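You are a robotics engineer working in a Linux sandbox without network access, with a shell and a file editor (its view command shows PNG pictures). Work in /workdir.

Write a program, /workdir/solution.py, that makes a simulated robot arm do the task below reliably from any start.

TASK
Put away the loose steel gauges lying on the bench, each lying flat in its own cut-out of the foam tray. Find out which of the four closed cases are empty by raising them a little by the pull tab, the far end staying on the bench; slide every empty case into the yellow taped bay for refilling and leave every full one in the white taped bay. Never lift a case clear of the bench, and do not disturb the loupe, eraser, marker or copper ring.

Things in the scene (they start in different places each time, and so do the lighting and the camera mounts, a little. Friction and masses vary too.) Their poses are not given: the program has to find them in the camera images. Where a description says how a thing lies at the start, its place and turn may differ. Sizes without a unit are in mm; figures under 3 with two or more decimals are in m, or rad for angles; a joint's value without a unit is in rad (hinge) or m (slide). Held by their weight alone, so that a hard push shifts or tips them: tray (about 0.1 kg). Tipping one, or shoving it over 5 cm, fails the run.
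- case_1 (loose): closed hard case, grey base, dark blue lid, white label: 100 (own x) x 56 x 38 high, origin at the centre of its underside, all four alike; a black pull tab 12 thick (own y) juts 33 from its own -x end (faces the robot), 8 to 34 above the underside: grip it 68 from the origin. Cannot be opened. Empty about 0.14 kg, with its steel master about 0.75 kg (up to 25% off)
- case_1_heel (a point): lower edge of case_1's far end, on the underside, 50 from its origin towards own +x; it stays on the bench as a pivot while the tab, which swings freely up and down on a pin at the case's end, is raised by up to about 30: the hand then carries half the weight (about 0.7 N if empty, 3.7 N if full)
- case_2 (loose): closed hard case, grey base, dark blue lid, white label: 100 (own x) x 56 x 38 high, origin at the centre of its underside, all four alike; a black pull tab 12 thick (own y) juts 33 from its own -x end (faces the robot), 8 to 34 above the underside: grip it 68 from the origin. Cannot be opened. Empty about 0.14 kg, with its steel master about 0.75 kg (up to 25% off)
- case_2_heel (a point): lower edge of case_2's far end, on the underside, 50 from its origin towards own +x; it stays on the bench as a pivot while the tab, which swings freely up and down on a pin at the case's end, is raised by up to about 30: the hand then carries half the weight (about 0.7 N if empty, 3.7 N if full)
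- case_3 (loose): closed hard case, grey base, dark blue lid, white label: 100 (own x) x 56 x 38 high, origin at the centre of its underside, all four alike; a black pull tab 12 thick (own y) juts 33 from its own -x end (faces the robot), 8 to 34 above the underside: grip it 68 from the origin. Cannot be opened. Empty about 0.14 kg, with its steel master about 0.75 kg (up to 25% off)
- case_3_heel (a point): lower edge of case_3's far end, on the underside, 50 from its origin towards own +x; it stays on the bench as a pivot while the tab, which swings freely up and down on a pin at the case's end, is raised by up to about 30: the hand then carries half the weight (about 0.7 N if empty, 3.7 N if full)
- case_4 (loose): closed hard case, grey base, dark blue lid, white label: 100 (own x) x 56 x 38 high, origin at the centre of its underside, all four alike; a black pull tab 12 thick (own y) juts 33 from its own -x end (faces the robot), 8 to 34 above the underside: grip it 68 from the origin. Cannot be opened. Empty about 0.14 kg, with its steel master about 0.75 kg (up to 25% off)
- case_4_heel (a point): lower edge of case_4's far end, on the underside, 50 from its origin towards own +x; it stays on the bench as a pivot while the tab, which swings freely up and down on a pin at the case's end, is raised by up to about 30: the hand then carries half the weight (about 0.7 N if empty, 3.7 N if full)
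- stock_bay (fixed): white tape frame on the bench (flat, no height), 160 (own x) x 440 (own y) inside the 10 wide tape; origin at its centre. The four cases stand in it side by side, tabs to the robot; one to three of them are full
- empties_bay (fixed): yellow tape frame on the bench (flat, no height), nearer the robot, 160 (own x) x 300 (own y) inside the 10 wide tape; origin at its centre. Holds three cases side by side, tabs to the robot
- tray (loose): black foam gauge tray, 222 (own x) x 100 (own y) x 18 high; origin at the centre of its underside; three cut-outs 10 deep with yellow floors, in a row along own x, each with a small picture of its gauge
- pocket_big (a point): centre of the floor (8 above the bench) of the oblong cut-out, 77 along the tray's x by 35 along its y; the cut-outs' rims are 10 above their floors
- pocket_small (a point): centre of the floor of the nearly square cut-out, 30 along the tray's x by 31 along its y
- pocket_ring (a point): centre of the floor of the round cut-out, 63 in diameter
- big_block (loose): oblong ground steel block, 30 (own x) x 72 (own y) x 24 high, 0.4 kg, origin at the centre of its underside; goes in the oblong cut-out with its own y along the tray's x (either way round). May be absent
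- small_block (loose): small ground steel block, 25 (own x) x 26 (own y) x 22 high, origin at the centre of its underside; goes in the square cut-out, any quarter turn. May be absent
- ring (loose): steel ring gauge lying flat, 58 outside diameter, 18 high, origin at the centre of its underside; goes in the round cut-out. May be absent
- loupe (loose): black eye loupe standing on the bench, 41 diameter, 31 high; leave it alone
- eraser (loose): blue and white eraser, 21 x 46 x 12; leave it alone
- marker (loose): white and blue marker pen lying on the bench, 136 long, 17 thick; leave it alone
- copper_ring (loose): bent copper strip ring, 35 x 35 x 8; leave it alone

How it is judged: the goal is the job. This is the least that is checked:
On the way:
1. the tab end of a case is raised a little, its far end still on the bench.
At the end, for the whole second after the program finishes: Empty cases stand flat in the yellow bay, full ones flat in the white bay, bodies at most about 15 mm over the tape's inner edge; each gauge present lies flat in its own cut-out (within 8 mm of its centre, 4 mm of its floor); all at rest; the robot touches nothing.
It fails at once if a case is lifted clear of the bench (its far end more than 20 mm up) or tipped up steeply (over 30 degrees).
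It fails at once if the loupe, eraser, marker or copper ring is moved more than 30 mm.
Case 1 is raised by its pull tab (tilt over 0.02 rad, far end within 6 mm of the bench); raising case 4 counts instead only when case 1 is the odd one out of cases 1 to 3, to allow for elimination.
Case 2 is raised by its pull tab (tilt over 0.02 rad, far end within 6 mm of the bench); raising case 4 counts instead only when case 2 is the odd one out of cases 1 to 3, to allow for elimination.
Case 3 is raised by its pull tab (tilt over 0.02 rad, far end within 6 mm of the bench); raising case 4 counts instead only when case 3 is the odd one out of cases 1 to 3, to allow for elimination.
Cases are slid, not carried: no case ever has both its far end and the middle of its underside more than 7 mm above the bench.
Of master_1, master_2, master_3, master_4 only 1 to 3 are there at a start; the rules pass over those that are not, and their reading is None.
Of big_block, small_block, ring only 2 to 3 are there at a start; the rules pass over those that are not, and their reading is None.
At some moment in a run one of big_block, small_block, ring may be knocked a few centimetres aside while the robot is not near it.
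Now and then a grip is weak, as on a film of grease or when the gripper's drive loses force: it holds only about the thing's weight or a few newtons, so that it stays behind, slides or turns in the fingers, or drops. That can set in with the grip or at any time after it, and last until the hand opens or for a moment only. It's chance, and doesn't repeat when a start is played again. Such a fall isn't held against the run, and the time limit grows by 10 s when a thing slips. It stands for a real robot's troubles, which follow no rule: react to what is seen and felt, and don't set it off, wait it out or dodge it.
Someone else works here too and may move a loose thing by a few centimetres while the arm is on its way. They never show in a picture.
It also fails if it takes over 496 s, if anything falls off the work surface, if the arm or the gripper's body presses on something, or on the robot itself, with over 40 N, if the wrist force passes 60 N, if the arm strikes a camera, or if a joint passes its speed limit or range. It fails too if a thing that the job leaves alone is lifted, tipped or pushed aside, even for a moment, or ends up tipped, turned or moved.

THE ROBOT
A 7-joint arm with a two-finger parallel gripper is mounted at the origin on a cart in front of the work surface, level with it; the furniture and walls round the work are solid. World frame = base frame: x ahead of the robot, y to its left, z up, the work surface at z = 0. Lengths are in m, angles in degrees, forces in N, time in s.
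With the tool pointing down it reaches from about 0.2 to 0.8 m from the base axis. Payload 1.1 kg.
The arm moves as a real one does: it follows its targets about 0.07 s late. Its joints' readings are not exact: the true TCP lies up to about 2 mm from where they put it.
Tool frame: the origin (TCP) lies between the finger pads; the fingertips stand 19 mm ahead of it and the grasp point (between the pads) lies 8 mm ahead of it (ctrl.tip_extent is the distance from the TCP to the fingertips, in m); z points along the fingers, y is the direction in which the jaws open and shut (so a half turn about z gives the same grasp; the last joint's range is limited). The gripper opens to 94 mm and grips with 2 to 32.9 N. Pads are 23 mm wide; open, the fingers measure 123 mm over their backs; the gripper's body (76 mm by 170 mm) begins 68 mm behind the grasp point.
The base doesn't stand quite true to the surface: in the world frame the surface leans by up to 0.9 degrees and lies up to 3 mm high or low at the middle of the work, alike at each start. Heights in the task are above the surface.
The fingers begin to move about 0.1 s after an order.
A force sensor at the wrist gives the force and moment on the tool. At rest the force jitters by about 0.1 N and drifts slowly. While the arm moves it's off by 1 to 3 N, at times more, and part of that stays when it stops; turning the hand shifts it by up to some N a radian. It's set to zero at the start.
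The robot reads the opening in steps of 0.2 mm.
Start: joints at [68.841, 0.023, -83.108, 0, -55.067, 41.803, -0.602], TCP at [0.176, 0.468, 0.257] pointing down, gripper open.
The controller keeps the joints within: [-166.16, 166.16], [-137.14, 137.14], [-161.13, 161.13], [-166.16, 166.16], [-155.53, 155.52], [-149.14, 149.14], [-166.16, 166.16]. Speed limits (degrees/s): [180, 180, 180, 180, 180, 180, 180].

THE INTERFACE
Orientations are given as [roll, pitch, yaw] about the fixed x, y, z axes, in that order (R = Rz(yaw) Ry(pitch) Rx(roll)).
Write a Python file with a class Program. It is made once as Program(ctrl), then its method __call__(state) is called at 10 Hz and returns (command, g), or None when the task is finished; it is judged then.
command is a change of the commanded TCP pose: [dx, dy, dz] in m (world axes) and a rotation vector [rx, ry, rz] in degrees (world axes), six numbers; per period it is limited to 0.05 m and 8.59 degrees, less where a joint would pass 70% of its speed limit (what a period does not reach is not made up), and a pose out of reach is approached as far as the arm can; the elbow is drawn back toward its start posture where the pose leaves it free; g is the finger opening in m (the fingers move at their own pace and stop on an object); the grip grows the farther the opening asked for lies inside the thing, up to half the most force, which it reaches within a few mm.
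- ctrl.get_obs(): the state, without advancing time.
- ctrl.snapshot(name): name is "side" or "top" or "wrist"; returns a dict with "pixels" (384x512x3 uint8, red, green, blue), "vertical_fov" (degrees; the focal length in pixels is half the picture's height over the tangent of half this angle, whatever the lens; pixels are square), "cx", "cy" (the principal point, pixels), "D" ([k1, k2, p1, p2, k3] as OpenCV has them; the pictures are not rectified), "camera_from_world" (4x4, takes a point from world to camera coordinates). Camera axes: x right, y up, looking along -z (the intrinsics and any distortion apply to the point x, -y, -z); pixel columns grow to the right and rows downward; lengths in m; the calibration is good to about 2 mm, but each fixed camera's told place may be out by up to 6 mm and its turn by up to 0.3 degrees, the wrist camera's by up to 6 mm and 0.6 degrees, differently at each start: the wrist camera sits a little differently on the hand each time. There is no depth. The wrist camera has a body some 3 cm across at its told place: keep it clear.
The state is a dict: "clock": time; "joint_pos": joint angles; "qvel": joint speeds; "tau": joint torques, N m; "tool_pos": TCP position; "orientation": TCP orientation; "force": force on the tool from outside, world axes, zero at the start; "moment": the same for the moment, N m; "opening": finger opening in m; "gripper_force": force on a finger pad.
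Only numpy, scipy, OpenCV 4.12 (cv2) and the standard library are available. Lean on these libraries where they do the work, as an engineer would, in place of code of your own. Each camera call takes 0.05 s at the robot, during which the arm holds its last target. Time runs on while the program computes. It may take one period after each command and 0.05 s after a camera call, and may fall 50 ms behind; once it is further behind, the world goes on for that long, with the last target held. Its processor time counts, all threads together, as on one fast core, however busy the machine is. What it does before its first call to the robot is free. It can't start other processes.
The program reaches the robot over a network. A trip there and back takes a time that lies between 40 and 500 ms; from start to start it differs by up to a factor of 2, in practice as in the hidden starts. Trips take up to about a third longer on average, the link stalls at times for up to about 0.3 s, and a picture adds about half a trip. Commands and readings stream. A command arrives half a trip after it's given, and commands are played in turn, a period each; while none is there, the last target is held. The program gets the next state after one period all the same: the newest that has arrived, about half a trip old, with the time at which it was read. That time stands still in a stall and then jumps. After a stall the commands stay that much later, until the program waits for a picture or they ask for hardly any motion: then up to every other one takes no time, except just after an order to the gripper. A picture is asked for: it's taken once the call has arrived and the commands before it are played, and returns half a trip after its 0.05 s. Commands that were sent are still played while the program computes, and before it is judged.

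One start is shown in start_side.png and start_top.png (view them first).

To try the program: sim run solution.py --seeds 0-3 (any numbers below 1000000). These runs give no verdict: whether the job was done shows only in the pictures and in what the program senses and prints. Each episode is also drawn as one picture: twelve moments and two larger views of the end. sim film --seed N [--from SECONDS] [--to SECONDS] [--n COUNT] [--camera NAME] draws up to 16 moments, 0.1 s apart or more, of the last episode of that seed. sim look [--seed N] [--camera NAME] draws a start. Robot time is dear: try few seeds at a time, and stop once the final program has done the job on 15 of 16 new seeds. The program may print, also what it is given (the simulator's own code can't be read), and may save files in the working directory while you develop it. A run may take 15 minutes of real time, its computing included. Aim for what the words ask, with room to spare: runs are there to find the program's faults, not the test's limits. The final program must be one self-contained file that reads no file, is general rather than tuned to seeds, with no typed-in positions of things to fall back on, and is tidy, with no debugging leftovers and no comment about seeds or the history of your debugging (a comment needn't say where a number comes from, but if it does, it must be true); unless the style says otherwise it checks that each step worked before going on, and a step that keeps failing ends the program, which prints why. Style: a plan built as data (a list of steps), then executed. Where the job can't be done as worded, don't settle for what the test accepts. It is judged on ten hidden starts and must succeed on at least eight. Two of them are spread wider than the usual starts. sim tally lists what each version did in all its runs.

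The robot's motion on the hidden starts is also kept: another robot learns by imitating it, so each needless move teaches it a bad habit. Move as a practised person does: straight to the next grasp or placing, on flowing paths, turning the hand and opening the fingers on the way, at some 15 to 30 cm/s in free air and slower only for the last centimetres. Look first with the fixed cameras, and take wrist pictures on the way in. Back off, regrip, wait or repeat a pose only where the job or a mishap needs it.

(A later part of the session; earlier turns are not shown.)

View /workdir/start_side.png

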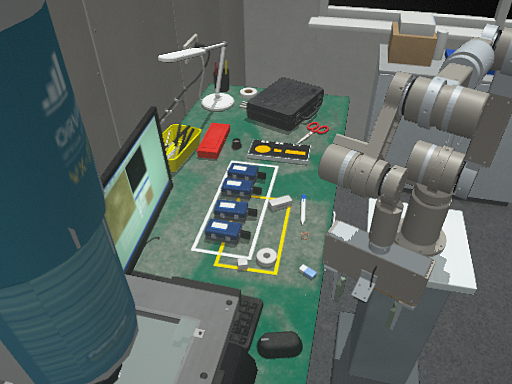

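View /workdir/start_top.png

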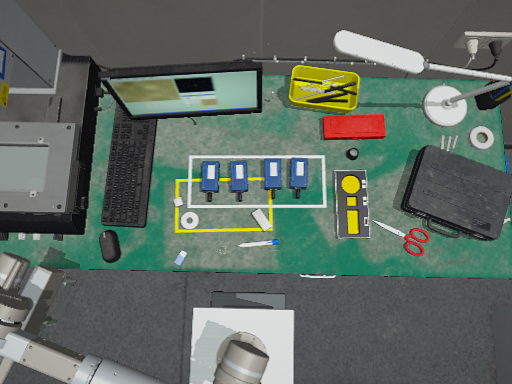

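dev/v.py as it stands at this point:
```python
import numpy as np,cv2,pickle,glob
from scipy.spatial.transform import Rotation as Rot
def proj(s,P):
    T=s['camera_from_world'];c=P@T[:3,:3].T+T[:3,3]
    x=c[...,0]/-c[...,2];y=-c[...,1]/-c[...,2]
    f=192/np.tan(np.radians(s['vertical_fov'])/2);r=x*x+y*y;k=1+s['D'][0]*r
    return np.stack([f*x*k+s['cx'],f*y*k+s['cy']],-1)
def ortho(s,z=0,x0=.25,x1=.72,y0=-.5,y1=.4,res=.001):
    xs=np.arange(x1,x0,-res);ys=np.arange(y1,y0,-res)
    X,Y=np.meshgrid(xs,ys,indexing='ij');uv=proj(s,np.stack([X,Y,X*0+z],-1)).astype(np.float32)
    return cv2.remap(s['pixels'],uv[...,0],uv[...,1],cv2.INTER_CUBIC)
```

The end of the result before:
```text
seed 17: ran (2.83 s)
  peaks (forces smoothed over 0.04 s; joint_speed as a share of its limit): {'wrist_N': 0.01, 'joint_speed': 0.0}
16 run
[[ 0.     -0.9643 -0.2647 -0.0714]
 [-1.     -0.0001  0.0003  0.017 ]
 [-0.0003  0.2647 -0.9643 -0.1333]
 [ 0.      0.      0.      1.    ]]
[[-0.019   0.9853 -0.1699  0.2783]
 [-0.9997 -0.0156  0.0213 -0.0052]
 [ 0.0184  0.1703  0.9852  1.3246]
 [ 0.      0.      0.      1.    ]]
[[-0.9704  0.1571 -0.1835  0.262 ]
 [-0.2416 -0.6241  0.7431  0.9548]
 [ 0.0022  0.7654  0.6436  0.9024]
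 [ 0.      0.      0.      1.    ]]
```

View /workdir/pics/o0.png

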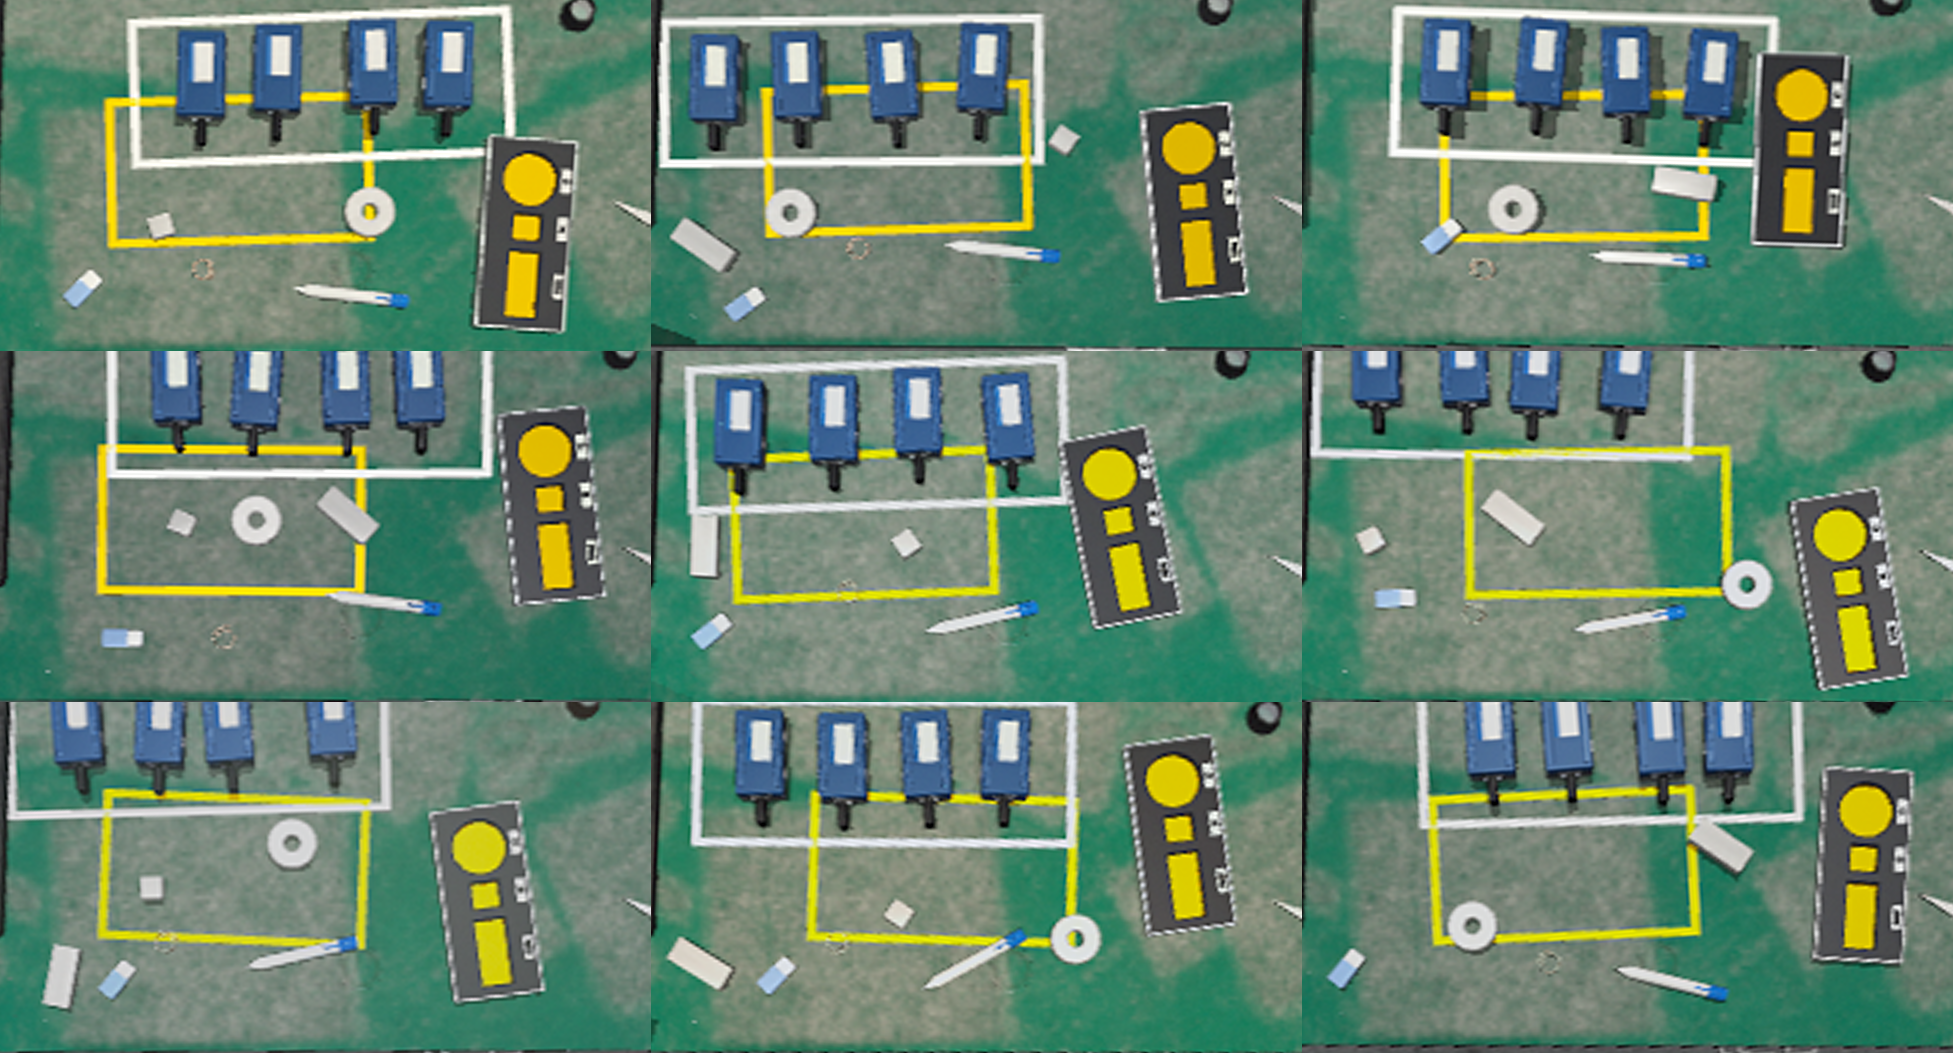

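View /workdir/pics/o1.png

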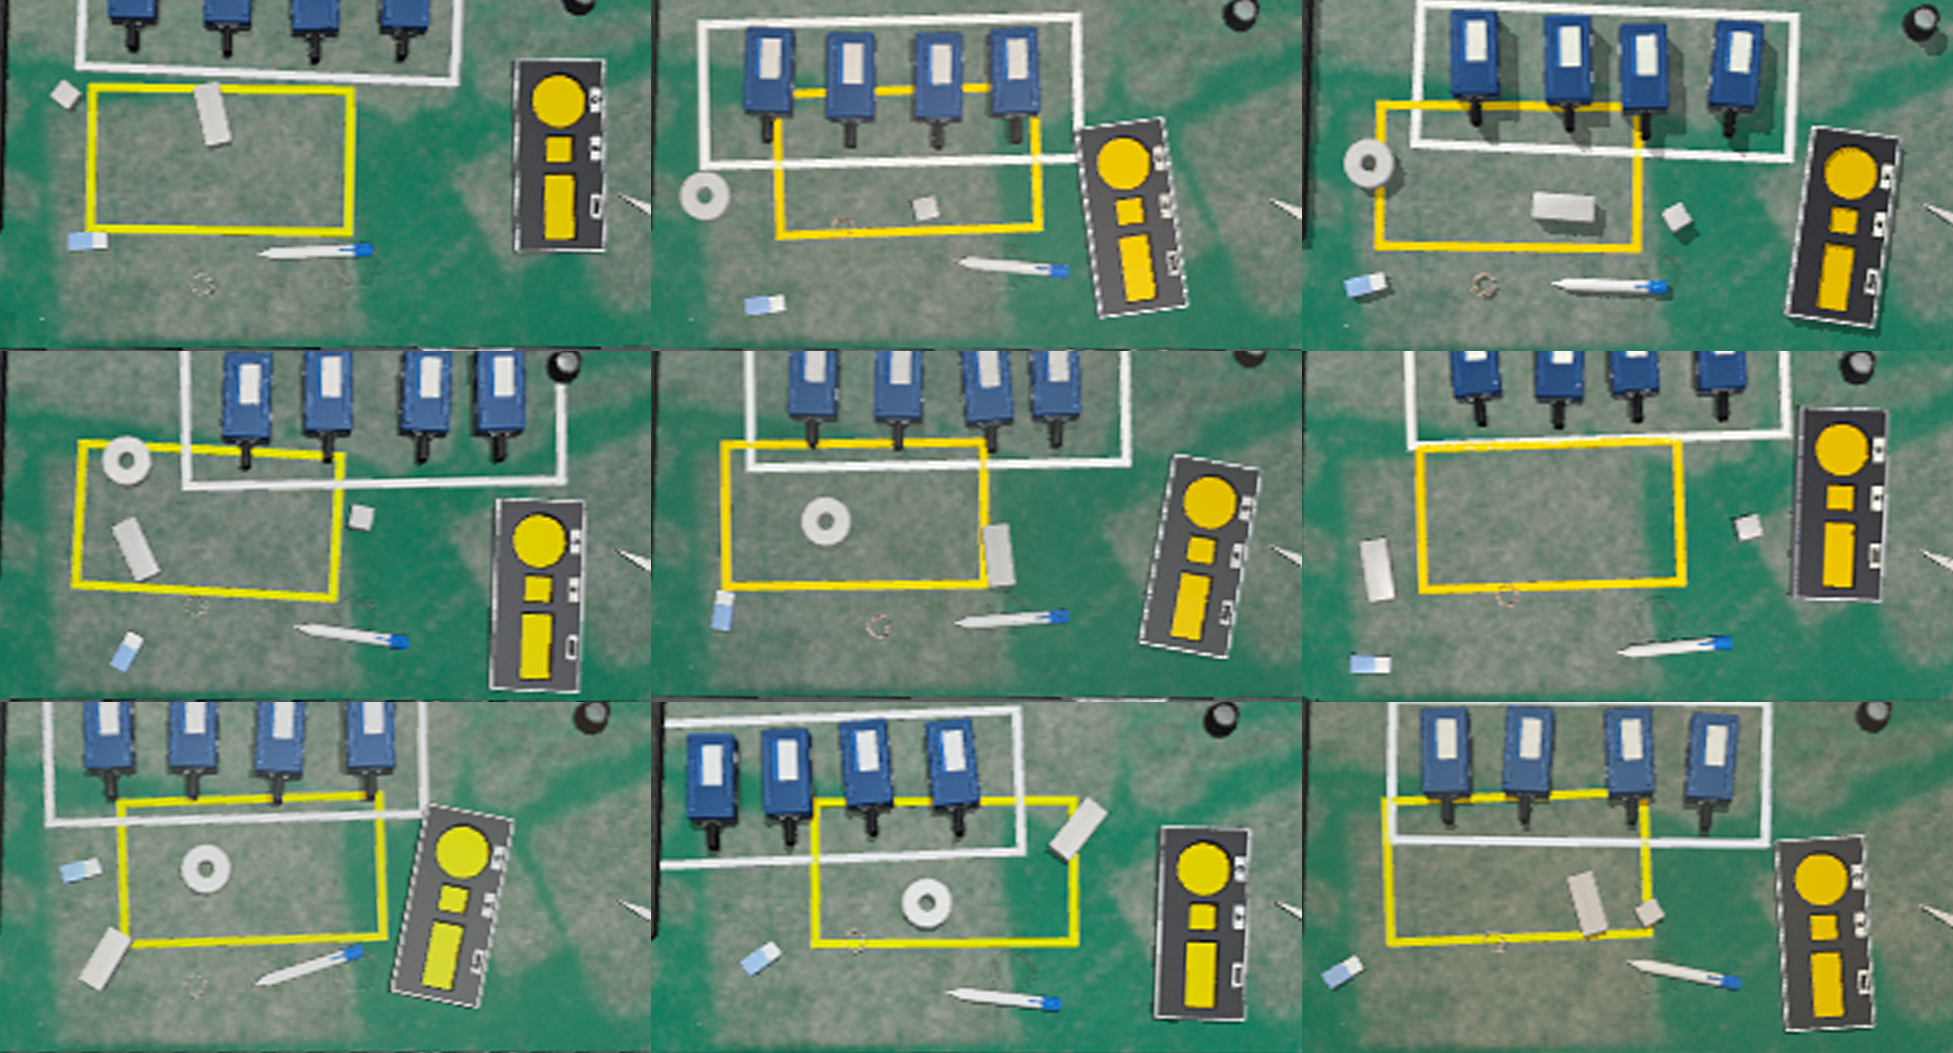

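```bash
cd /workdir/dev; python3 -c "
from v import *
fs=sorted(glob.glob('../data/s0_*'));D=[pickle.load(open(f,'rb')) for f in fs]
a=np.hstack([d['wrist']['pixels'] for d in D[:2]]+[D[0]['side']['pixels']])
b=np.hstack([cv2.resize(d['side']['pixels'][190:340,290:440],(384,384),interpolation=cv2.INTER_CUBIC) for d in D[:4]])
s=cv2.resize(cv2.imread('../start_side.png')[190:340,290:440,::-1],(384,384),interpolation=cv2.INTER_CUBIC)
c=np.hstack([s]+[cv2.resize(d['side']['pixels'][190:340,290:440],(384,384),interpolation=cv2.INTER_CUBIC) for d in D[4:7]])
cv2.imwrite('../pics/z.png',np.vstack([a,b,c])[...,::-1])
"
```

View /workdir/pics/z.png

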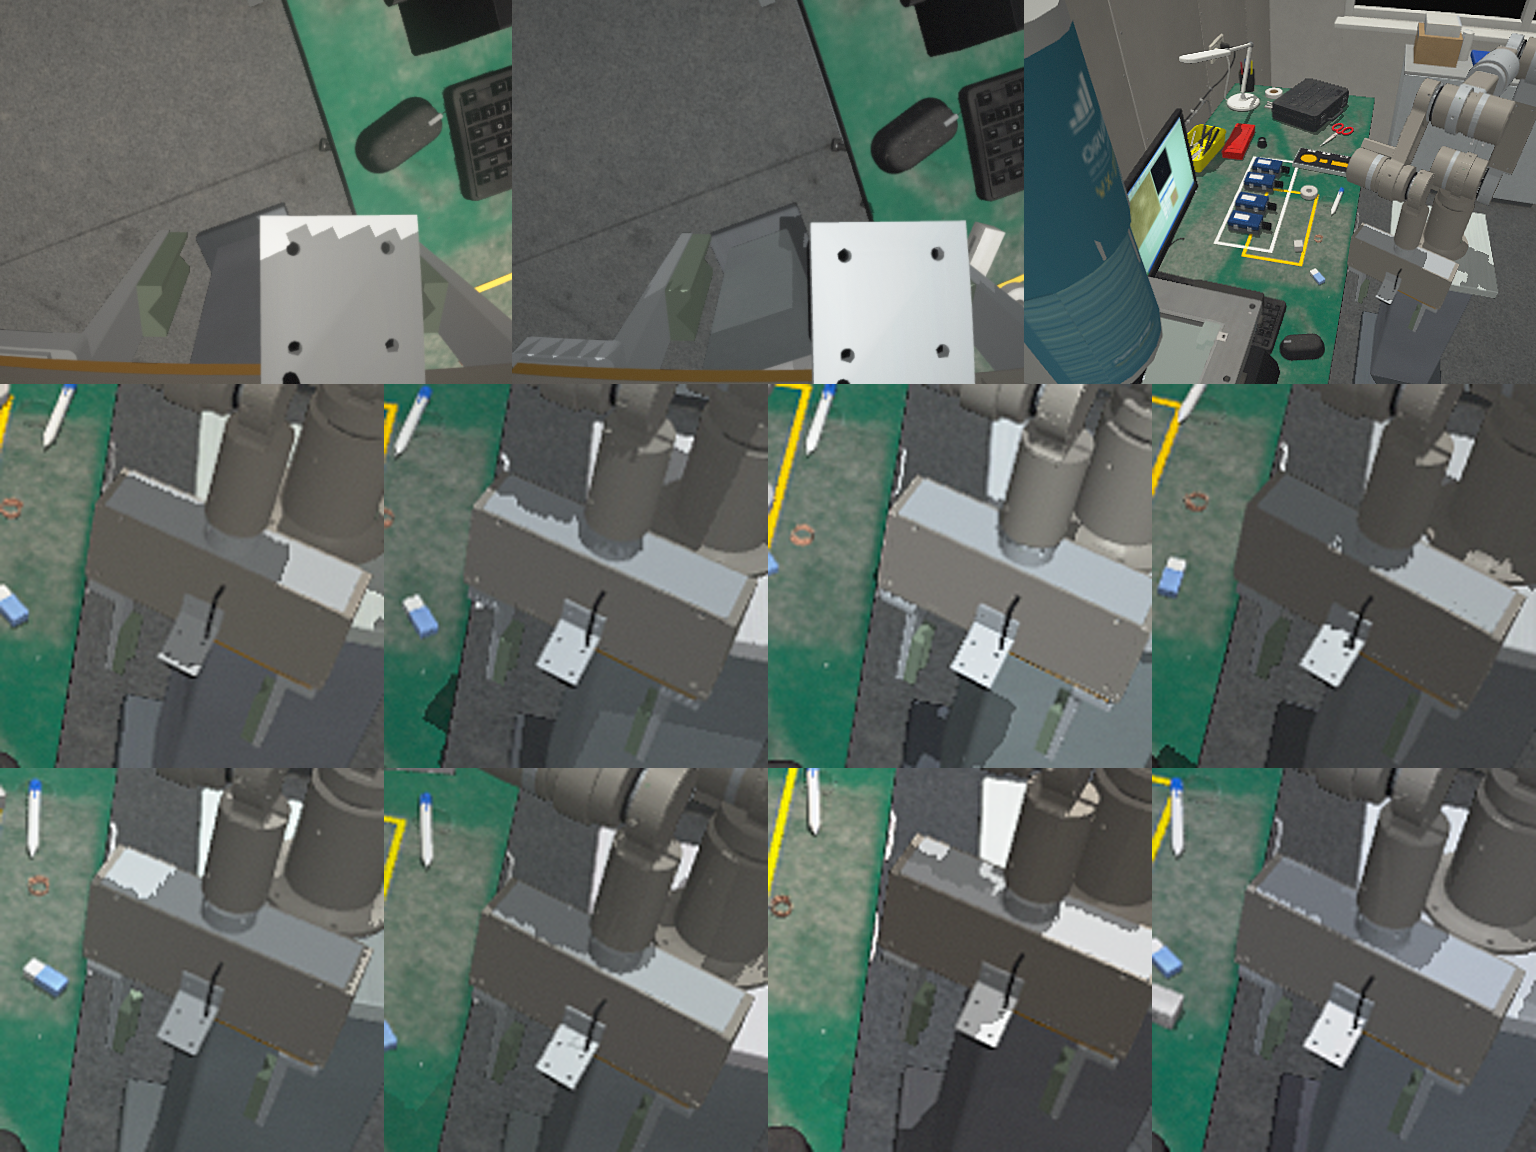

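```bash
cd /workdir; cat > dev/probe1.py <<'E'
import numpy as np, pickle, time, os
from scipy.spatial.transform import Rotation as Rot
def down(yaw): return Rot.from_euler('xyz',[180,0,yaw],degrees=True)
class Program:
    def __init__(s,ctrl):
        s.c=ctrl; s.gen=None; s.log=[]; s.pics=[]; s.g=0.094; s.tag=''
    def __call__(s,st):
        s.st=st
        if s.gen is None:
            s.p=st['tool_pos'].copy(); s.R=Rot.from_euler('xyz',st['orientation'],degrees=True); s.gen=s.run()
        r=next(s.gen,None)
        s.log.append((s.tag,st,s.p.copy(),s.g))
        if r is None: pickle.dump((s.log,s.pics),open('/workdir/data/p1.pkl','wb'))
        return r
    def to(s,p,R):
        c=np.r_[p-s.p,(R*s.R.inv()).as_rotvec(degrees=True)]; s.p=np.array(p);s.R=R
        return c,s.g
    def move(s,p,yaw,v=0.2):
        p=np.array(p,float);p0=s.p.copy();R0=s.R;w=(down(yaw)*R0.inv()).as_rotvec()
        n=int(np.ceil(10*max(np.linalg.norm(p-p0)/v,np.linalg.norm(w)/0.8,0.4)))
        for i in range(1,n+1):
            u=0.5-0.5*np.cos(np.pi*i/n)
            yield s.to(p0+u*(p-p0),Rot.from_rotvec(w*u)*R0)
    def wait(s,n):
        for i in range(n): yield s.to(s.p,s.R)
    def snap(s,n='wrist'):
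        a=s.c.snapshot(n); s.pics.append((n,a,s.c.get_obs(),s.p.copy()))
    def run(s):
        s.snap('top');s.snap('side');s.snap()
        for p,yaw in [((.43,.13,.10),180),((.44,-.11,.08),180),((.43,-.3,.09),180),((.43,-.3,.2),180),((.45,-.3,.12),110),((.45,-.3,.12),210),((.45,-.28,.12),270),((.5,-.1,.2),200),((.54,.0,.09),180),((.58,.0,.12),120)]:
            s.tag='move'
            yield from s.move(p,yaw); s.snap()
            s.tag='rest'
            yield from s.wait(3)
            if len(s.pics)<6: s.snap()
            if len(s.pics)==8: s.snap('top')
        s.g=0.0
        for k,(x,y) in enumerate([(.44,.018),(.464,.24),(.62,.24),(.404,-.186),(.584,-.354)]):
            s.tag='move'
            yield from s.move((x,y,.08),180)
            yield from s.move((x,y,.019+.010),180)
            yield from s.wait(6)
            if k==0:s.snap()
            f0=s.st['force'][2]; s.tag='touch%d'%k
            while s.st['force'][2]-f0<4 and s.p[2]>0.008:
                yield s.to(s.p-[0,0,.0004],s.R)
            yield from s.wait(5)
            s.tag='move'
            yield from s.move((x,y,.08),180)
E
sim run dev/probe1.py --seeds 1; cd dev; python3 -c "
from v import *
np.set_printoptions(precision=2,suppress=True,linewidth=200)
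log,pics=pickle.load(open('../data/p1.pkl','rb'))
I=[p[1]['pixels'] for p in pics][3:];I+=[I[0]*0]*(16-len(I))
cv2.imwrite('../pics/z.png',np.vstack([np.hstack(I[i*4:i*4+4]) for i in range(4)])[...,::-1])
for i,(t,st,p,g) in enumerate(log):
  if i<75 or (t.startswith('touch') and any(l[0]=='move' for l in log[i:i+13])) or t=='rest':print(t,'%.2f'%st['clock'],p*1e3,(st['tool_pos']-p)*1e3,st['orientation'],st['force'],st['opening'])
"
```

View /workdir/pics/z.png

```text
seed 1: ran (60.33 s)
  peaks (forces smoothed over 0.04 s; joint_speed as a share of its limit): {'wrist_N': 17.0, 'joint_speed': 0.49}; upsets: ['ring knocked at 44.2 s']
seed 1 drawn, picture: /workdir/pics/film_19_1.png
1 run
move 0.00 [176.57 466.21 255.95] [-1.19  1.57  0.73] [ 179.99   -0.11 -110.56] [0. 0. 0.] 0.09405
move 1.45 [180.1  461.52 253.77] [-4.72  6.27  2.92] [ 179.99   -0.1  -110.56] [ 0.02  0.05 -0.06] 0.09405
move 1.54 [185.92 453.8  250.19] [-10.55  13.99   6.49] [ 179.99   -0.11 -110.56] [0.04 0.06 0.04] 0.09405
move 1.66 [193.92 443.19 245.27] [-18.54  24.6   11.42] [ 179.99   -0.1  -110.56] [ 0.08 -0.03 -0.13] 0.09405
move 1.74 [203.94 429.9  239.1 ] [-28.56  37.88  17.56] [ 179.99   -0.11 -110.56] [-0.07 -0.06  0.04] 0.09405
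move 1.82 [215.8  414.17 231.81] [-40.35  53.61  25.27] [ 179.99   -0.03 -110.64] [-0.72  0.74  0.49] 0.09405
move 1.95 [229.27 396.29 223.51] [-49.18  66.68  31.52] [ 179.99    0.24 -111.91] [ 1.    1.38 -0.2 ] 0.09405
move 2.05 [244.12 376.59 214.38] [-57.51  77.01  36.26] [ 179.99    0.14 -113.7 ] [-0.37  0.69  0.29] 0.09405
move 2.16 [260.06 355.45 204.57] [-63.73  85.14  40.07] [ 179.99    0.09 -116.3 ] [ 0.9   1.42 -0.85] 0.09405
move 2.26 [276.79 333.25 194.28] [-69.72  93.15  43.89] [ 179.99    0.09 -119.2 ] [ 1.71  1.68 -0.07] 0.09405
move 2.36 [294.   310.42 183.68] [-74.65  99.72  47.  ] [ 179.99    0.1  -122.55] [-0.23  0.63  0.69] 0.09405
move 2.44 [311.38 287.36 172.99] [-80.66 107.66  50.71] [ 179.99    0.11 -125.65] [-1.11 -0.64  0.24] 0.09405
move 2.55 [328.59 264.53 162.4 ] [-81.69 109.03  51.35] [ 179.98    0.12 -130.06] [-0.34  0.91 -1.05] 0.09405
move 2.66 [345.32 242.33 152.1 ] [-83.06 110.31  52.02] [ 179.98    0.08 -134.3 ] [-0.43  0.65  2.11] 0.09405
move 2.76 [361.26 221.19 142.3 ] [-82.89 111.04  52.28] [ 179.97    0.17 -138.61] [-1.44 -0.28  2.73] 0.09405
move 2.84 [376.11 201.49 133.16] [-83.8  111.33  52.44] [ 179.98    0.09 -142.51] [ 0.45 -0.5   0.15] 0.09405
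move 2.96 [389.59 183.61 124.87] [-78.38 101.17  47.95] [-179.97   -0.17 -148.04] [-2.78 -1.03 -0.01] 0.09405
move 3.05 [401.45 167.88 117.57] [-74.76  95.97  45.87] [-179.98   -0.16 -152.34] [-0.85 -2.01 -1.7 ] 0.09405
move 3.15 [411.47 154.59 111.4 ] [-67.59  87.57  44.25] [ 179.96    0.18 -156.9 ] [-0.13  0.1   1.06] 0.09405
move 3.24 [419.46 143.98 106.49] [-60.58  79.06  41.29] [ 179.92    0.34 -160.9 ] [-0.47  0.97 -2.14] 0.09405
move 3.35 [425.28 136.26 102.9 ] [-50.26  65.41  35.02] [ 179.92    0.34 -165.31] [-2.24 -1.26 -0.95] 0.09405
move 3.46 [428.81 131.57 100.73] [-39.27  50.84  28.21] [ 179.92    0.32 -169.28] [-0.85 -0.1   0.73] 0.09405
move 3.56 [430. 130. 100.] [-29.15  36.67  21.2 ] [ 179.93    0.26 -172.48] [-1.48 -0.29 -0.96] 0.09405
rest 3.64 [430. 130. 100.] [-21.84  25.16  14.93] [ 179.97    0.12 -174.76] [ 0.39 -0.5  -2.08] 0.09405
rest 4.28 [430. 130. 100.] [-0.1   0.16  0.91] [179.97   0.09 179.94] [-0.88  0.34 -0.31] 0.09405
rest 4.37 [430. 130. 100.] [0.01 0.19 0.88] [179.97   0.09 179.94] [-1.02  0.28 -0.1 ] 0.09405
move 4.46 [430.15 126.51  99.71] [-0.08  3.7   1.14] [179.97   0.09 179.94] [-1.17  0.25 -0.21] 0.09405
move 5.07 [430.57 116.25  98.85] [-0.3  14.02  1.96] [179.96   0.11 179.94] [-1.12  0.18 -0.18] 0.09405
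move 5.17 [431.26  99.82  97.49] [-0.96 30.43  3.33] [179.97   0.11 179.94] [-1.23  0.39 -0.21] 0.09405
move 5.28 [432.16  78.17  95.68] [-1.76 51.66  5.13] [-179.97    0.13  179.95] [-1.06  0.46 -0.26] 0.09405
move 5.39 [433.23  52.55  93.55] [-2.77 77.13  7.27] [-179.97    0.13 -179.98] [-1.42  0.63 -0.52] 0.09405
move 5.48 [434.4   24.46  91.21] [ -2.26 101.03   9.62] [-179.99    0.21 -179.75] [-1.08  0.89  0.11] 0.09405
move 5.58 [435.6   -4.46  88.79] [ -1.36 118.75  11.08] [ 179.99    0.3  -179.73] [-0.14  0.96 -0.34] 0.09405
move 5.67 [436.77 -32.55  86.45] [ -1.45 130.67  11.89] [ 179.99    0.36 -179.73] [-0.44  0.97 -0.32] 0.09405
move 5.79 [437.84 -58.17  84.32] [ -0.72 129.67  12.02] [ 180.      0.45 -179.72] [-0.77  1.   -0.72] 0.09405
move 5.89 [438.74 -79.82  82.51] [ -0.66 124.55  11.67] [-179.97    0.42 -179.72] [-1.2   0.54 -1.02] 0.09405
move 5.99 [439.43 -96.25  81.15] [ -0.72 112.25  10.97] [-179.94    0.36 -179.73] [-2.35 -1.14  0.1 ] 0.09405
move 6.08 [ 439.85 -106.51   80.29] [-0.73 95.9  11.41] [-179.92    0.43 -179.77] [ 0.8  -0.72  1.25] 0.09405
move 6.18 [ 440. -110.   80.] [-1.52 71.78  8.85] [-179.9     0.33 -179.81] [-0.56  0.38  0.66] 0.09405
rest 6.29 [ 440. -110.   80.] [-3.59 49.13  4.29] [-179.94   -0.02 -179.95] [-0.59  0.49 -0.41] 0.09405
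rest 6.89 [ 440. -110.   80.] [-0.14 -0.4   0.9 ] [-179.9     0.11  179.98] [-0.84  0.24  0.11] 0.09405
rest 7.01 [ 440. -110.   80.] [-0.06 -0.41  1.04] [-179.9     0.12  179.99] [-0.7   0.28  0.18] 0.09405
move 7.09 [ 439.76 -114.65   80.24] [0.21 4.24 0.84] [-179.9     0.12  179.99] [-0.65  0.34  0.12] 0.09405
move 7.22 [ 439.05 -128.14   80.95] [ 0.94 17.7   0.17] [-179.9     0.11  179.99] [-0.66  0.15  0.14] 0.09405
move 7.32 [ 437.94 -149.16   82.06] [ 1.91 38.76 -1.34] [-179.92    0.06  179.99] [-0.92  0.08  0.23] 0.09405
move 7.41 [ 436.55 -175.64   83.45] [ 3.55 65.18 -2.85] [-179.91    0.09  179.99] [-0.87 -0.02  0.27] 0.09405
move 7.52 [ 435. -205.   85.] [ 5.03 94.49 -4.47] [-179.92    0.07 -179.91] [-0.85  0.81  0.34] 0.09405
move 7.62 [ 433.45 -234.36   86.55] [  6.36 120.01  -5.65] [-179.97    0.04 -179.73] [-1.44  0.98 -0.75] 0.09405
move 7.71 [ 432.06 -260.84   87.94] [  7.66 134.89  -6.18] [ 180.      0.1  -179.69] [-0.5   0.63  0.25] 0.09405
move 7.81 [ 430.95 -281.86   89.05] [  7.88 135.46  -6.12] [-179.99    0.11 -179.7 ] [-1.73  1.44  1.61] 0.09405
move 7.92 [ 430.24 -295.35   89.76] [  7.08 118.27  -5.2 ] [-179.99    0.11 -179.72] [-1.34 -0.64  1.23] 0.09405
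move 8.03 [ 430. -300.   90.] [ 5.86 93.51 -3.92] [-179.98    0.11 -179.76] [-1.51  2.39  0.78] 0.09405
rest 8.12 [ 430. -300.   90.] [ 4.29 64.23 -2.47] [-179.97    0.11 -179.83] [ 0.15  0.01 -0.05] 0.09405
rest 8.77 [ 430. -300.   90.] [-0.17 -0.19  0.54] [-179.99    0.06  179.96] [-0.82  0.18  0.18] 0.09405
rest 8.87 [ 430. -300.   90.] [-0.17 -0.19  0.55] [-179.99    0.06  179.96] [-1.05  0.25  0.24] 0.09405
move 8.95 [ 430.   -300.     97.37] [-0.03  0.   -6.82] [179.98   0.09 179.95] [-1.04  0.38 -0.08] 0.09405
move 9.06 [ 430.  -300.   117.5] [  0.1    0.17 -26.95] [179.96   0.1  179.95] [-1.01  0.29 -0.07] 0.09405
move 9.17 [ 430. -300.  145.] [  0.09   0.17 -54.47] [179.95   0.1  179.95] [-1.05  0.21 -0.05] 0.09405
move 9.27 [ 430.  -300.   172.5] [  0.08   0.17 -81.94] [179.96   0.1  179.94] [-0.84  0.38 -0.01] 0.09405
move 9.36 [ 430.   -300.    192.63] [  -0.01    0.22 -101.88] [179.93   0.07 179.94] [-1.13 -0.03 -0.53] 0.09405
move 9.47 [ 430. -300.  200.] [  -0.23    0.39 -104.13] [179.84  -0.06 179.95] [-0.86  0.38 -1.77] 0.09405
rest 9.57 [ 430. -300.  200.] [ -1.35   1.22 -86.53] [179.69  -0.26 179.95] [-0.79  1.16 -0.2 ] 0.09405
rest 10.18 [ 430. -300.  200.] [ 0.75 -0.28  1.96] [-179.94    0.25  179.97] [-0.57  0.1   0.2 ] 0.09405
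rest 10.30 [ 430. -300.  200.] [ 0.76 -0.28  1.96] [-179.94    0.25  179.97] [-0.5  -0.11 -0.08] 0.09405
move 10.38 [ 430.19 -300.    199.23] [ 0.54 -0.28  2.72] [-179.94    0.25  179.97] [-0.5  -0.06 -0.08] 0.09405
move 11.03 [ 430.76 -300.    196.96] [-0.36 -0.02  4.91] [-179.98    0.2   179.97] [-0.44  0.04 -0.18] 0.09405
move 11.12 [ 431.69 -300.    193.26] [-1.29 -0.03  8.6 ] [-179.98    0.2   179.97] [-0.45  0.01 -0.19] 0.09405
move 11.20 [ 432.93 -300.    188.28] [-2.54 -0.04 13.58] [-179.98    0.2   179.97] [-0.44 -0.03 -0.2 ] 0.09405
move 11.32 [ 434.44 -300.    182.22] [-4.13  0.02 19.52] [-179.99    0.18  179.71] [-0.59  0.85  0.27] 0.09405
move 11.43 [ 436.17 -300.    175.31] [-6.42  0.44 25.21] [179.95   0.11 178.41] [-0.55  0.02 -0.57] 0.09405
move 11.52 [ 438.05 -300.    167.8 ] [-8.2   0.7  31.27] [179.97   0.13 176.2 ] [-0.5  -0.56  0.08] 0.09405
move 11.60 [ 440. -300.  160.] [-9.88  1.36 36.22] [179.92   0.06 173.35] [-2.28  0.56 -0.13] 0.09405
move 11.72 [ 441.95 -300.    152.2 ] [-10.12   1.49  37.49] [179.92   0.06 167.64] [-1.36 -0.95  0.42] 0.09405
move 11.81 [ 443.83 -300.    144.69] [-10.65   1.53  39.71] [179.91   0.05 163.05] [-0.97  0.64  0.18] 0.09405
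move 11.92 [ 445.56 -300.    137.78] [-10.4    1.6   38.96] [179.91   0.03 156.38] [-0.79  0.96  0.73] 0.09405
rest 12.53 [ 450. -300.  120.] [-4.12  1.93 14.44] [179.93  -0.08 119.76] [-1.76  0.99  1.01] 0.09405
rest 13.16 [ 450. -300.  120.] [-0.12  0.66  1.39] [180.     0.07 109.98] [-1.33  0.92  0.14] 0.09405
rest 13.24 [ 450. -300.  120.] [-0.01  0.58  1.15] [-180.      0.08  109.99] [-1.04  0.93  0.18] 0.09405
rest 15.53 [ 450. -300.  120.] [0.4  0.24 0.76] [-179.85    0.03 -158.83] [-0.89  0.51 -0.05] 0.09405
rest 16.20 [ 450. -300.  120.] [0.26 0.34 0.04] [-179.91   -0.03 -149.87] [-1.04 -0.1   0.1 ] 0.09405
rest 16.30 [ 450. -300.  120.] [0.27 0.35 0.05] [-179.91   -0.03 -149.87] [-0.9  -0.03  0.07] 0.09405
rest 17.77 [ 450. -280.  120.] [-1.33 -7.96 -1.13] [ 179.77    0.19 -102.15] [-0.45  0.13  0.04] 0.09405
rest 18.43 [ 450. -280.  120.] [-0.07 -0.48  0.5 ] [179.97   0.13 -90.09] [0.16 0.28 0.32] 0.09405
rest 18.50 [ 450. -280.  120.] [ 0.1 -0.1  0.7] [179.99   0.12 -90.05] [-0.06  0.23  0.34] 0.09405
rest 20.22 [ 500. -100.  200.] [-10.49 -26.43 -16.28] [ 179.72   -0.14 -149.39] [-1.26  1.51  0.56] 0.09405
rest 20.86 [ 500. -100.  200.] [-0.4   1.05 -0.14] [ 179.93    0.07 -159.95] [-0.75 -0.58 -0.  ] 0.09405
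rest 20.95 [ 500. -100.  200.] [-0.1   0.99  0.35] [ 179.95    0.11 -159.96] [-0.74 -0.41 -0.17] 0.09405
rest 21.82 [540.   0.  90.] [-19.69 -57.41  71.88] [-179.86    0.76 -169.17] [-0.57 -0.28  2.47] 0.09405
rest 22.50 [540.   0.  90.] [1.2  0.86 3.74] [179.91   0.31 179.95] [-1.18 -0.07  0.42] 0.09405
rest 22.60 [540.   0.  90.] [0.67 0.87 2.46] [179.91   0.21 179.96] [-0.84  0.63  0.54] 0.09405
rest 24.10 [580.   0. 120.] [-10.23  -0.46  -9.26] [-179.71   -0.13  130.32] [-1.94  0.58  0.12] 0.09405
rest 24.73 [580.   0. 120.] [-0.54  0.37 -0.33] [-179.92    0.06  119.99] [-0.88  1.26  0.09] 0.09405
rest 24.82 [580.   0. 120.] [-0.24  0.37  0.09] [-179.95    0.08  119.99] [-1.16  1.08 -0.03] 0.09405
touch0 30.39 [440.   18.   18.6] [0.16 0.44 2.81] [-179.99    0.1  -179.99] [-0.91  0.55  0.02] 0.000396
touch0 30.49 [440.   18.   18.2] [0.18 0.44 2.82] [-179.99    0.11 -179.99] [-0.52  0.54 -0.27] 0.000396
touch0 30.60 [440.   18.   17.8] [0.19 0.44 2.79] [-179.99    0.11 -179.99] [-0.51  0.56  0.04] 0.000396
touch0 30.70 [440.   18.   17.4] [0.18 0.44 2.8 ] [-179.99    0.11 -179.99] [-0.8   0.59 -0.08] 0.000396
touch0 30.79 [440.  18.  17.] [0.18 0.45 2.83] [-179.99    0.11 -179.99] [-0.9   0.33  0.31] 0.000396
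touch0 30.89 [440.   18.   16.6] [0.18 0.44 2.83] [-179.99    0.11 -179.99] [-0.71  0.48  0.33] 0.000396
touch0 31.00 [440.   18.   16.2] [0.18 0.45 2.86] [-179.99    0.1  -179.99] [-0.96  0.33  2.39] 0.000396
touch0 31.09 [440.   18.   16.2] [0.19 0.44 2.83] [-179.99    0.1  -179.99] [-1.62  0.45  4.99] 0.000396
touch0 31.19 [440.   18.   16.2] [0.19 0.43 2.79] [-179.99    0.09 -179.99] [-2.49  0.46  8.33] 0.000396
touch0 31.30 [440.   18.   16.2] [0.21 0.44 2.78] [-179.99    0.09 -179.99] [-3.3   0.44 11.49] 0.000396
touch0 31.38 [440.   18.   16.2] [0.2  0.45 2.77] [-179.99    0.08 -179.99] [-3.9   0.49 13.59] 0.000396
touch0 31.49 [440.   18.   16.2] [0.22 0.45 2.75] [-179.99    0.08 -180.  ] [-4.75  0.56 16.3 ] 0.000396
touch1 37.70 [464.  240.   14.6] [0.09 0.56 2.8 ] [-179.97    0.12 -179.95] [-0.8   0.11  0.09] 0.000396
touch1 37.80 [464.  240.   14.2] [0.18 0.39 2.8 ] [-179.98    0.12 -179.97] [-0.64  0.14  0.13] 0.000396
touch1 37.89 [464.  240.   13.8] [ 0.37 -0.01  2.82] [-179.97    0.11  179.98] [-0.79  0.25  0.2 ] 0.000396
touch1 37.99 [464.  240.   13.4] [ 0.41 -0.09  2.82] [-179.97    0.12  179.97] [-0.79  0.39 -0.13] 0.000396
touch1 38.09 [464. 240.  13.] [ 0.42 -0.11  2.83] [-179.97    0.11  179.97] [-0.95  0.34 -0.07] 0.000396
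touch1 38.17 [464.  240.   12.6] [ 0.42 -0.08  2.9 ] [-179.97    0.12  179.97] [-0.88  0.32  0.58] 0.000396
touch1 38.28 [464.  240.   12.2] [ 0.42 -0.07  3.24] [-179.97    0.11  179.95] [-1.2  -0.09  3.96] 0.000396
touch1 38.38 [464.  240.   12.2] [ 0.44 -0.08  3.22] [-179.97    0.11  179.95] [-1.88 -0.27  7.22] 0.000396
touch1 38.50 [464.  240.   12.2] [ 0.42 -0.09  3.18] [-179.97    0.1   179.95] [-2.46 -0.66  9.77] 0.000396
touch1 38.60 [464.  240.   12.2] [ 0.43 -0.08  3.17] [-179.97    0.1   179.95] [-2.98 -0.67 12.11] 0.000396
touch1 38.70 [464.  240.   12.2] [ 0.43 -0.09  3.16] [-179.96    0.09  179.95] [-3.49 -0.92 14.5 ] 0.000396
touch1 38.80 [464.  240.   12.2] [ 0.43 -0.09  3.15] [-179.96    0.09  179.95] [-3.66 -1.11 16.08] 0.000396
touch2 44.90 [620.  240.   13.4] [0.07 0.6  2.77] [179.98   0.09 179.99] [-0.72 -0.16 -0.12] 0.000396
touch2 45.00 [620. 240.  13.] [0.08 0.6  2.77] [179.98   0.09 179.99] [-0.6  -0.2  -0.27] 0.000396
touch2 45.10 [620.  240.   12.6] [0.09 0.59 2.78] [179.98   0.09 180.  ] [-1.04 -0.11 -0.14] 0.000396
touch2 45.18 [620.  240.   12.2] [0.06 0.6  2.84] [179.98   0.09 180.  ] [-0.88 -0.01  0.02] 0.000396
touch2 45.30 [620.  240.   11.8] [0.09 0.61 2.79] [179.98   0.1  180.  ] [-0.67  0.1   0.12] 0.000396
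touch2 45.38 [620.  240.   11.4] [0.09 0.6  3.12] [179.98   0.09 180.  ] [-1.12 -0.22  2.18] 0.000396
touch2 45.49 [620. 240.  11.] [0.11 0.62 3.54] [179.98   0.1  179.99] [-1.71 -0.41  2.78] 0.000396
touch2 45.59 [620. 240.  11.] [0.1  0.62 3.48] [179.98   0.09 179.99] [-2.43 -0.67  8.  ] 0.000396
touch2 45.69 [620. 240.  11.] [0.11 0.62 3.5 ] [179.98   0.09 179.99] [-2.85 -0.79  8.6 ] 0.000396
touch2 45.79 [620. 240.  11.] [0.11 0.61 3.47] [179.98   0.09 179.99] [-3.23 -0.96  8.95] 0.000396
touch2 45.90 [620. 240.  11.] [0.12 0.61 3.47] [179.98   0.09 179.99] [-3.96 -1.16  9.62] 0.000396
touch2 45.98 [620. 240.  11.] [0.12 0.6  3.44] [179.98   0.09 179.99] [-4.77 -1.45 14.09] 0.000396
touch3 51.60 [ 404.  -186.    21.8] [-0.11  0.16  3.33] [179.98   0.09 179.94] [-1.1   0.15  0.21] 0.000396
touch3 51.67 [ 404.  -186.    21.4] [-0.11  0.17  3.23] [179.98   0.09 179.94] [-1.06  0.03 -0.04] 0.000396
touch3 51.80 [ 404. -186.   21.] [-0.04  0.12  2.91] [179.98   0.09 179.94] [-0.76  0.37  0.17] 0.000396
touch3 51.88 [ 404.  -186.    20.6] [-0.02  0.13  2.91] [179.98   0.1  179.94] [-0.78  0.23  0.45] 0.000396
touch3 52.00 [ 404.  -186.    20.2] [-0.01  0.12  2.8 ] [179.99   0.1  179.94] [-0.93  0.06  0.17] 0.000396
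touch3 52.10 [ 404.  -186.    19.8] [0.01 0.12 2.78] [179.99   0.1  179.94] [-0.81 -0.17  0.07] 0.000396
touch3 52.19 [ 404.  -186.    19.4] [0.03 0.09 2.88] [179.99   0.11 179.94] [-1.14  0.29  2.31] 0.000396
touch3 52.28 [ 404.  -186.    19.4] [0.03 0.09 2.84] [179.99   0.1  179.94] [-1.83  0.62  4.67] 0.000396
touch3 52.40 [ 404.  -186.    19.4] [0.05 0.07 2.81] [179.99   0.1  179.94] [-2.42  1.16  8.39] 0.000396
touch3 52.49 [ 404.  -186.    19.4] [0.03 0.08 2.78] [179.98   0.09 179.94] [-3.35  1.58 10.87] 0.000396
touch3 52.58 [ 404.  -186.    19.4] [0.05 0.08 2.78] [179.98   0.09 179.94] [-3.81  1.81 13.21] 0.000396
touch3 52.70 [ 404.  -186.    19.4] [0.06 0.08 2.77] [179.98   0.09 179.94] [-4.51  2.34 15.77] 0.000396
touch4 57.10 [ 584.  -354.    22.2] [0.45 0.25 4.  ] [-179.95    0.19  179.99] [-1.05  0.53  0.17] 0.000396
touch4 57.20 [ 584.  -354.    21.8] [0.26 0.36 3.28] [-179.98    0.14  179.99] [-0.73  0.79 -0.23] 0.000396
touch4 57.28 [ 584.  -354.    21.4] [0.21 0.38 3.07] [-179.99    0.12  179.99] [-0.7   0.69 -0.39] 0.000396
touch4 57.39 [ 584. -354.   21.] [0.21 0.41 2.93] [-180.      0.11  180.  ] [-0.68  0.28  0.14] 0.000396
touch4 57.49 [ 584.  -354.    20.6] [0.24 0.38 2.97] [-180.      0.11  179.99] [-1.15  0.58  1.73] 0.000396
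touch4 57.60 [ 584.  -354.    20.2] [0.23 0.38 3.35] [-180.      0.11  179.99] [-1.52  0.99  2.75] 0.000396
touch4 57.69 [ 584.  -354.    19.8] [0.26 0.37 3.75] [-179.99    0.12  179.99] [-1.92  1.44  2.96] 0.000396
touch4 57.77 [ 584.  -354.    19.8] [0.24 0.37 3.69] [-180.      0.11  179.99] [-2.68  2.07  8.87] 0.000396
touch4 57.89 [ 584.  -354.    19.8] [0.24 0.37 3.7 ] [-180.      0.11  179.99] [-2.64  2.05  8.81] 0.000396
touch4 57.99 [ 584.  -354.    19.8] [0.24 0.37 3.69] [-179.99    0.12  179.99] [-3.4   2.49  9.27] 0.000396
touch4 58.08 [ 584.  -354.    19.8] [0.24 0.37 3.67] [-179.99    0.12  179.99] [-3.65  2.51  9.78] 0.000396
touch4 58.20 [ 584.  -354.    19.8] [0.26 0.36 3.65] [-179.99    0.12  179.99] [-4.55  3.37 14.44] 0.000396
```

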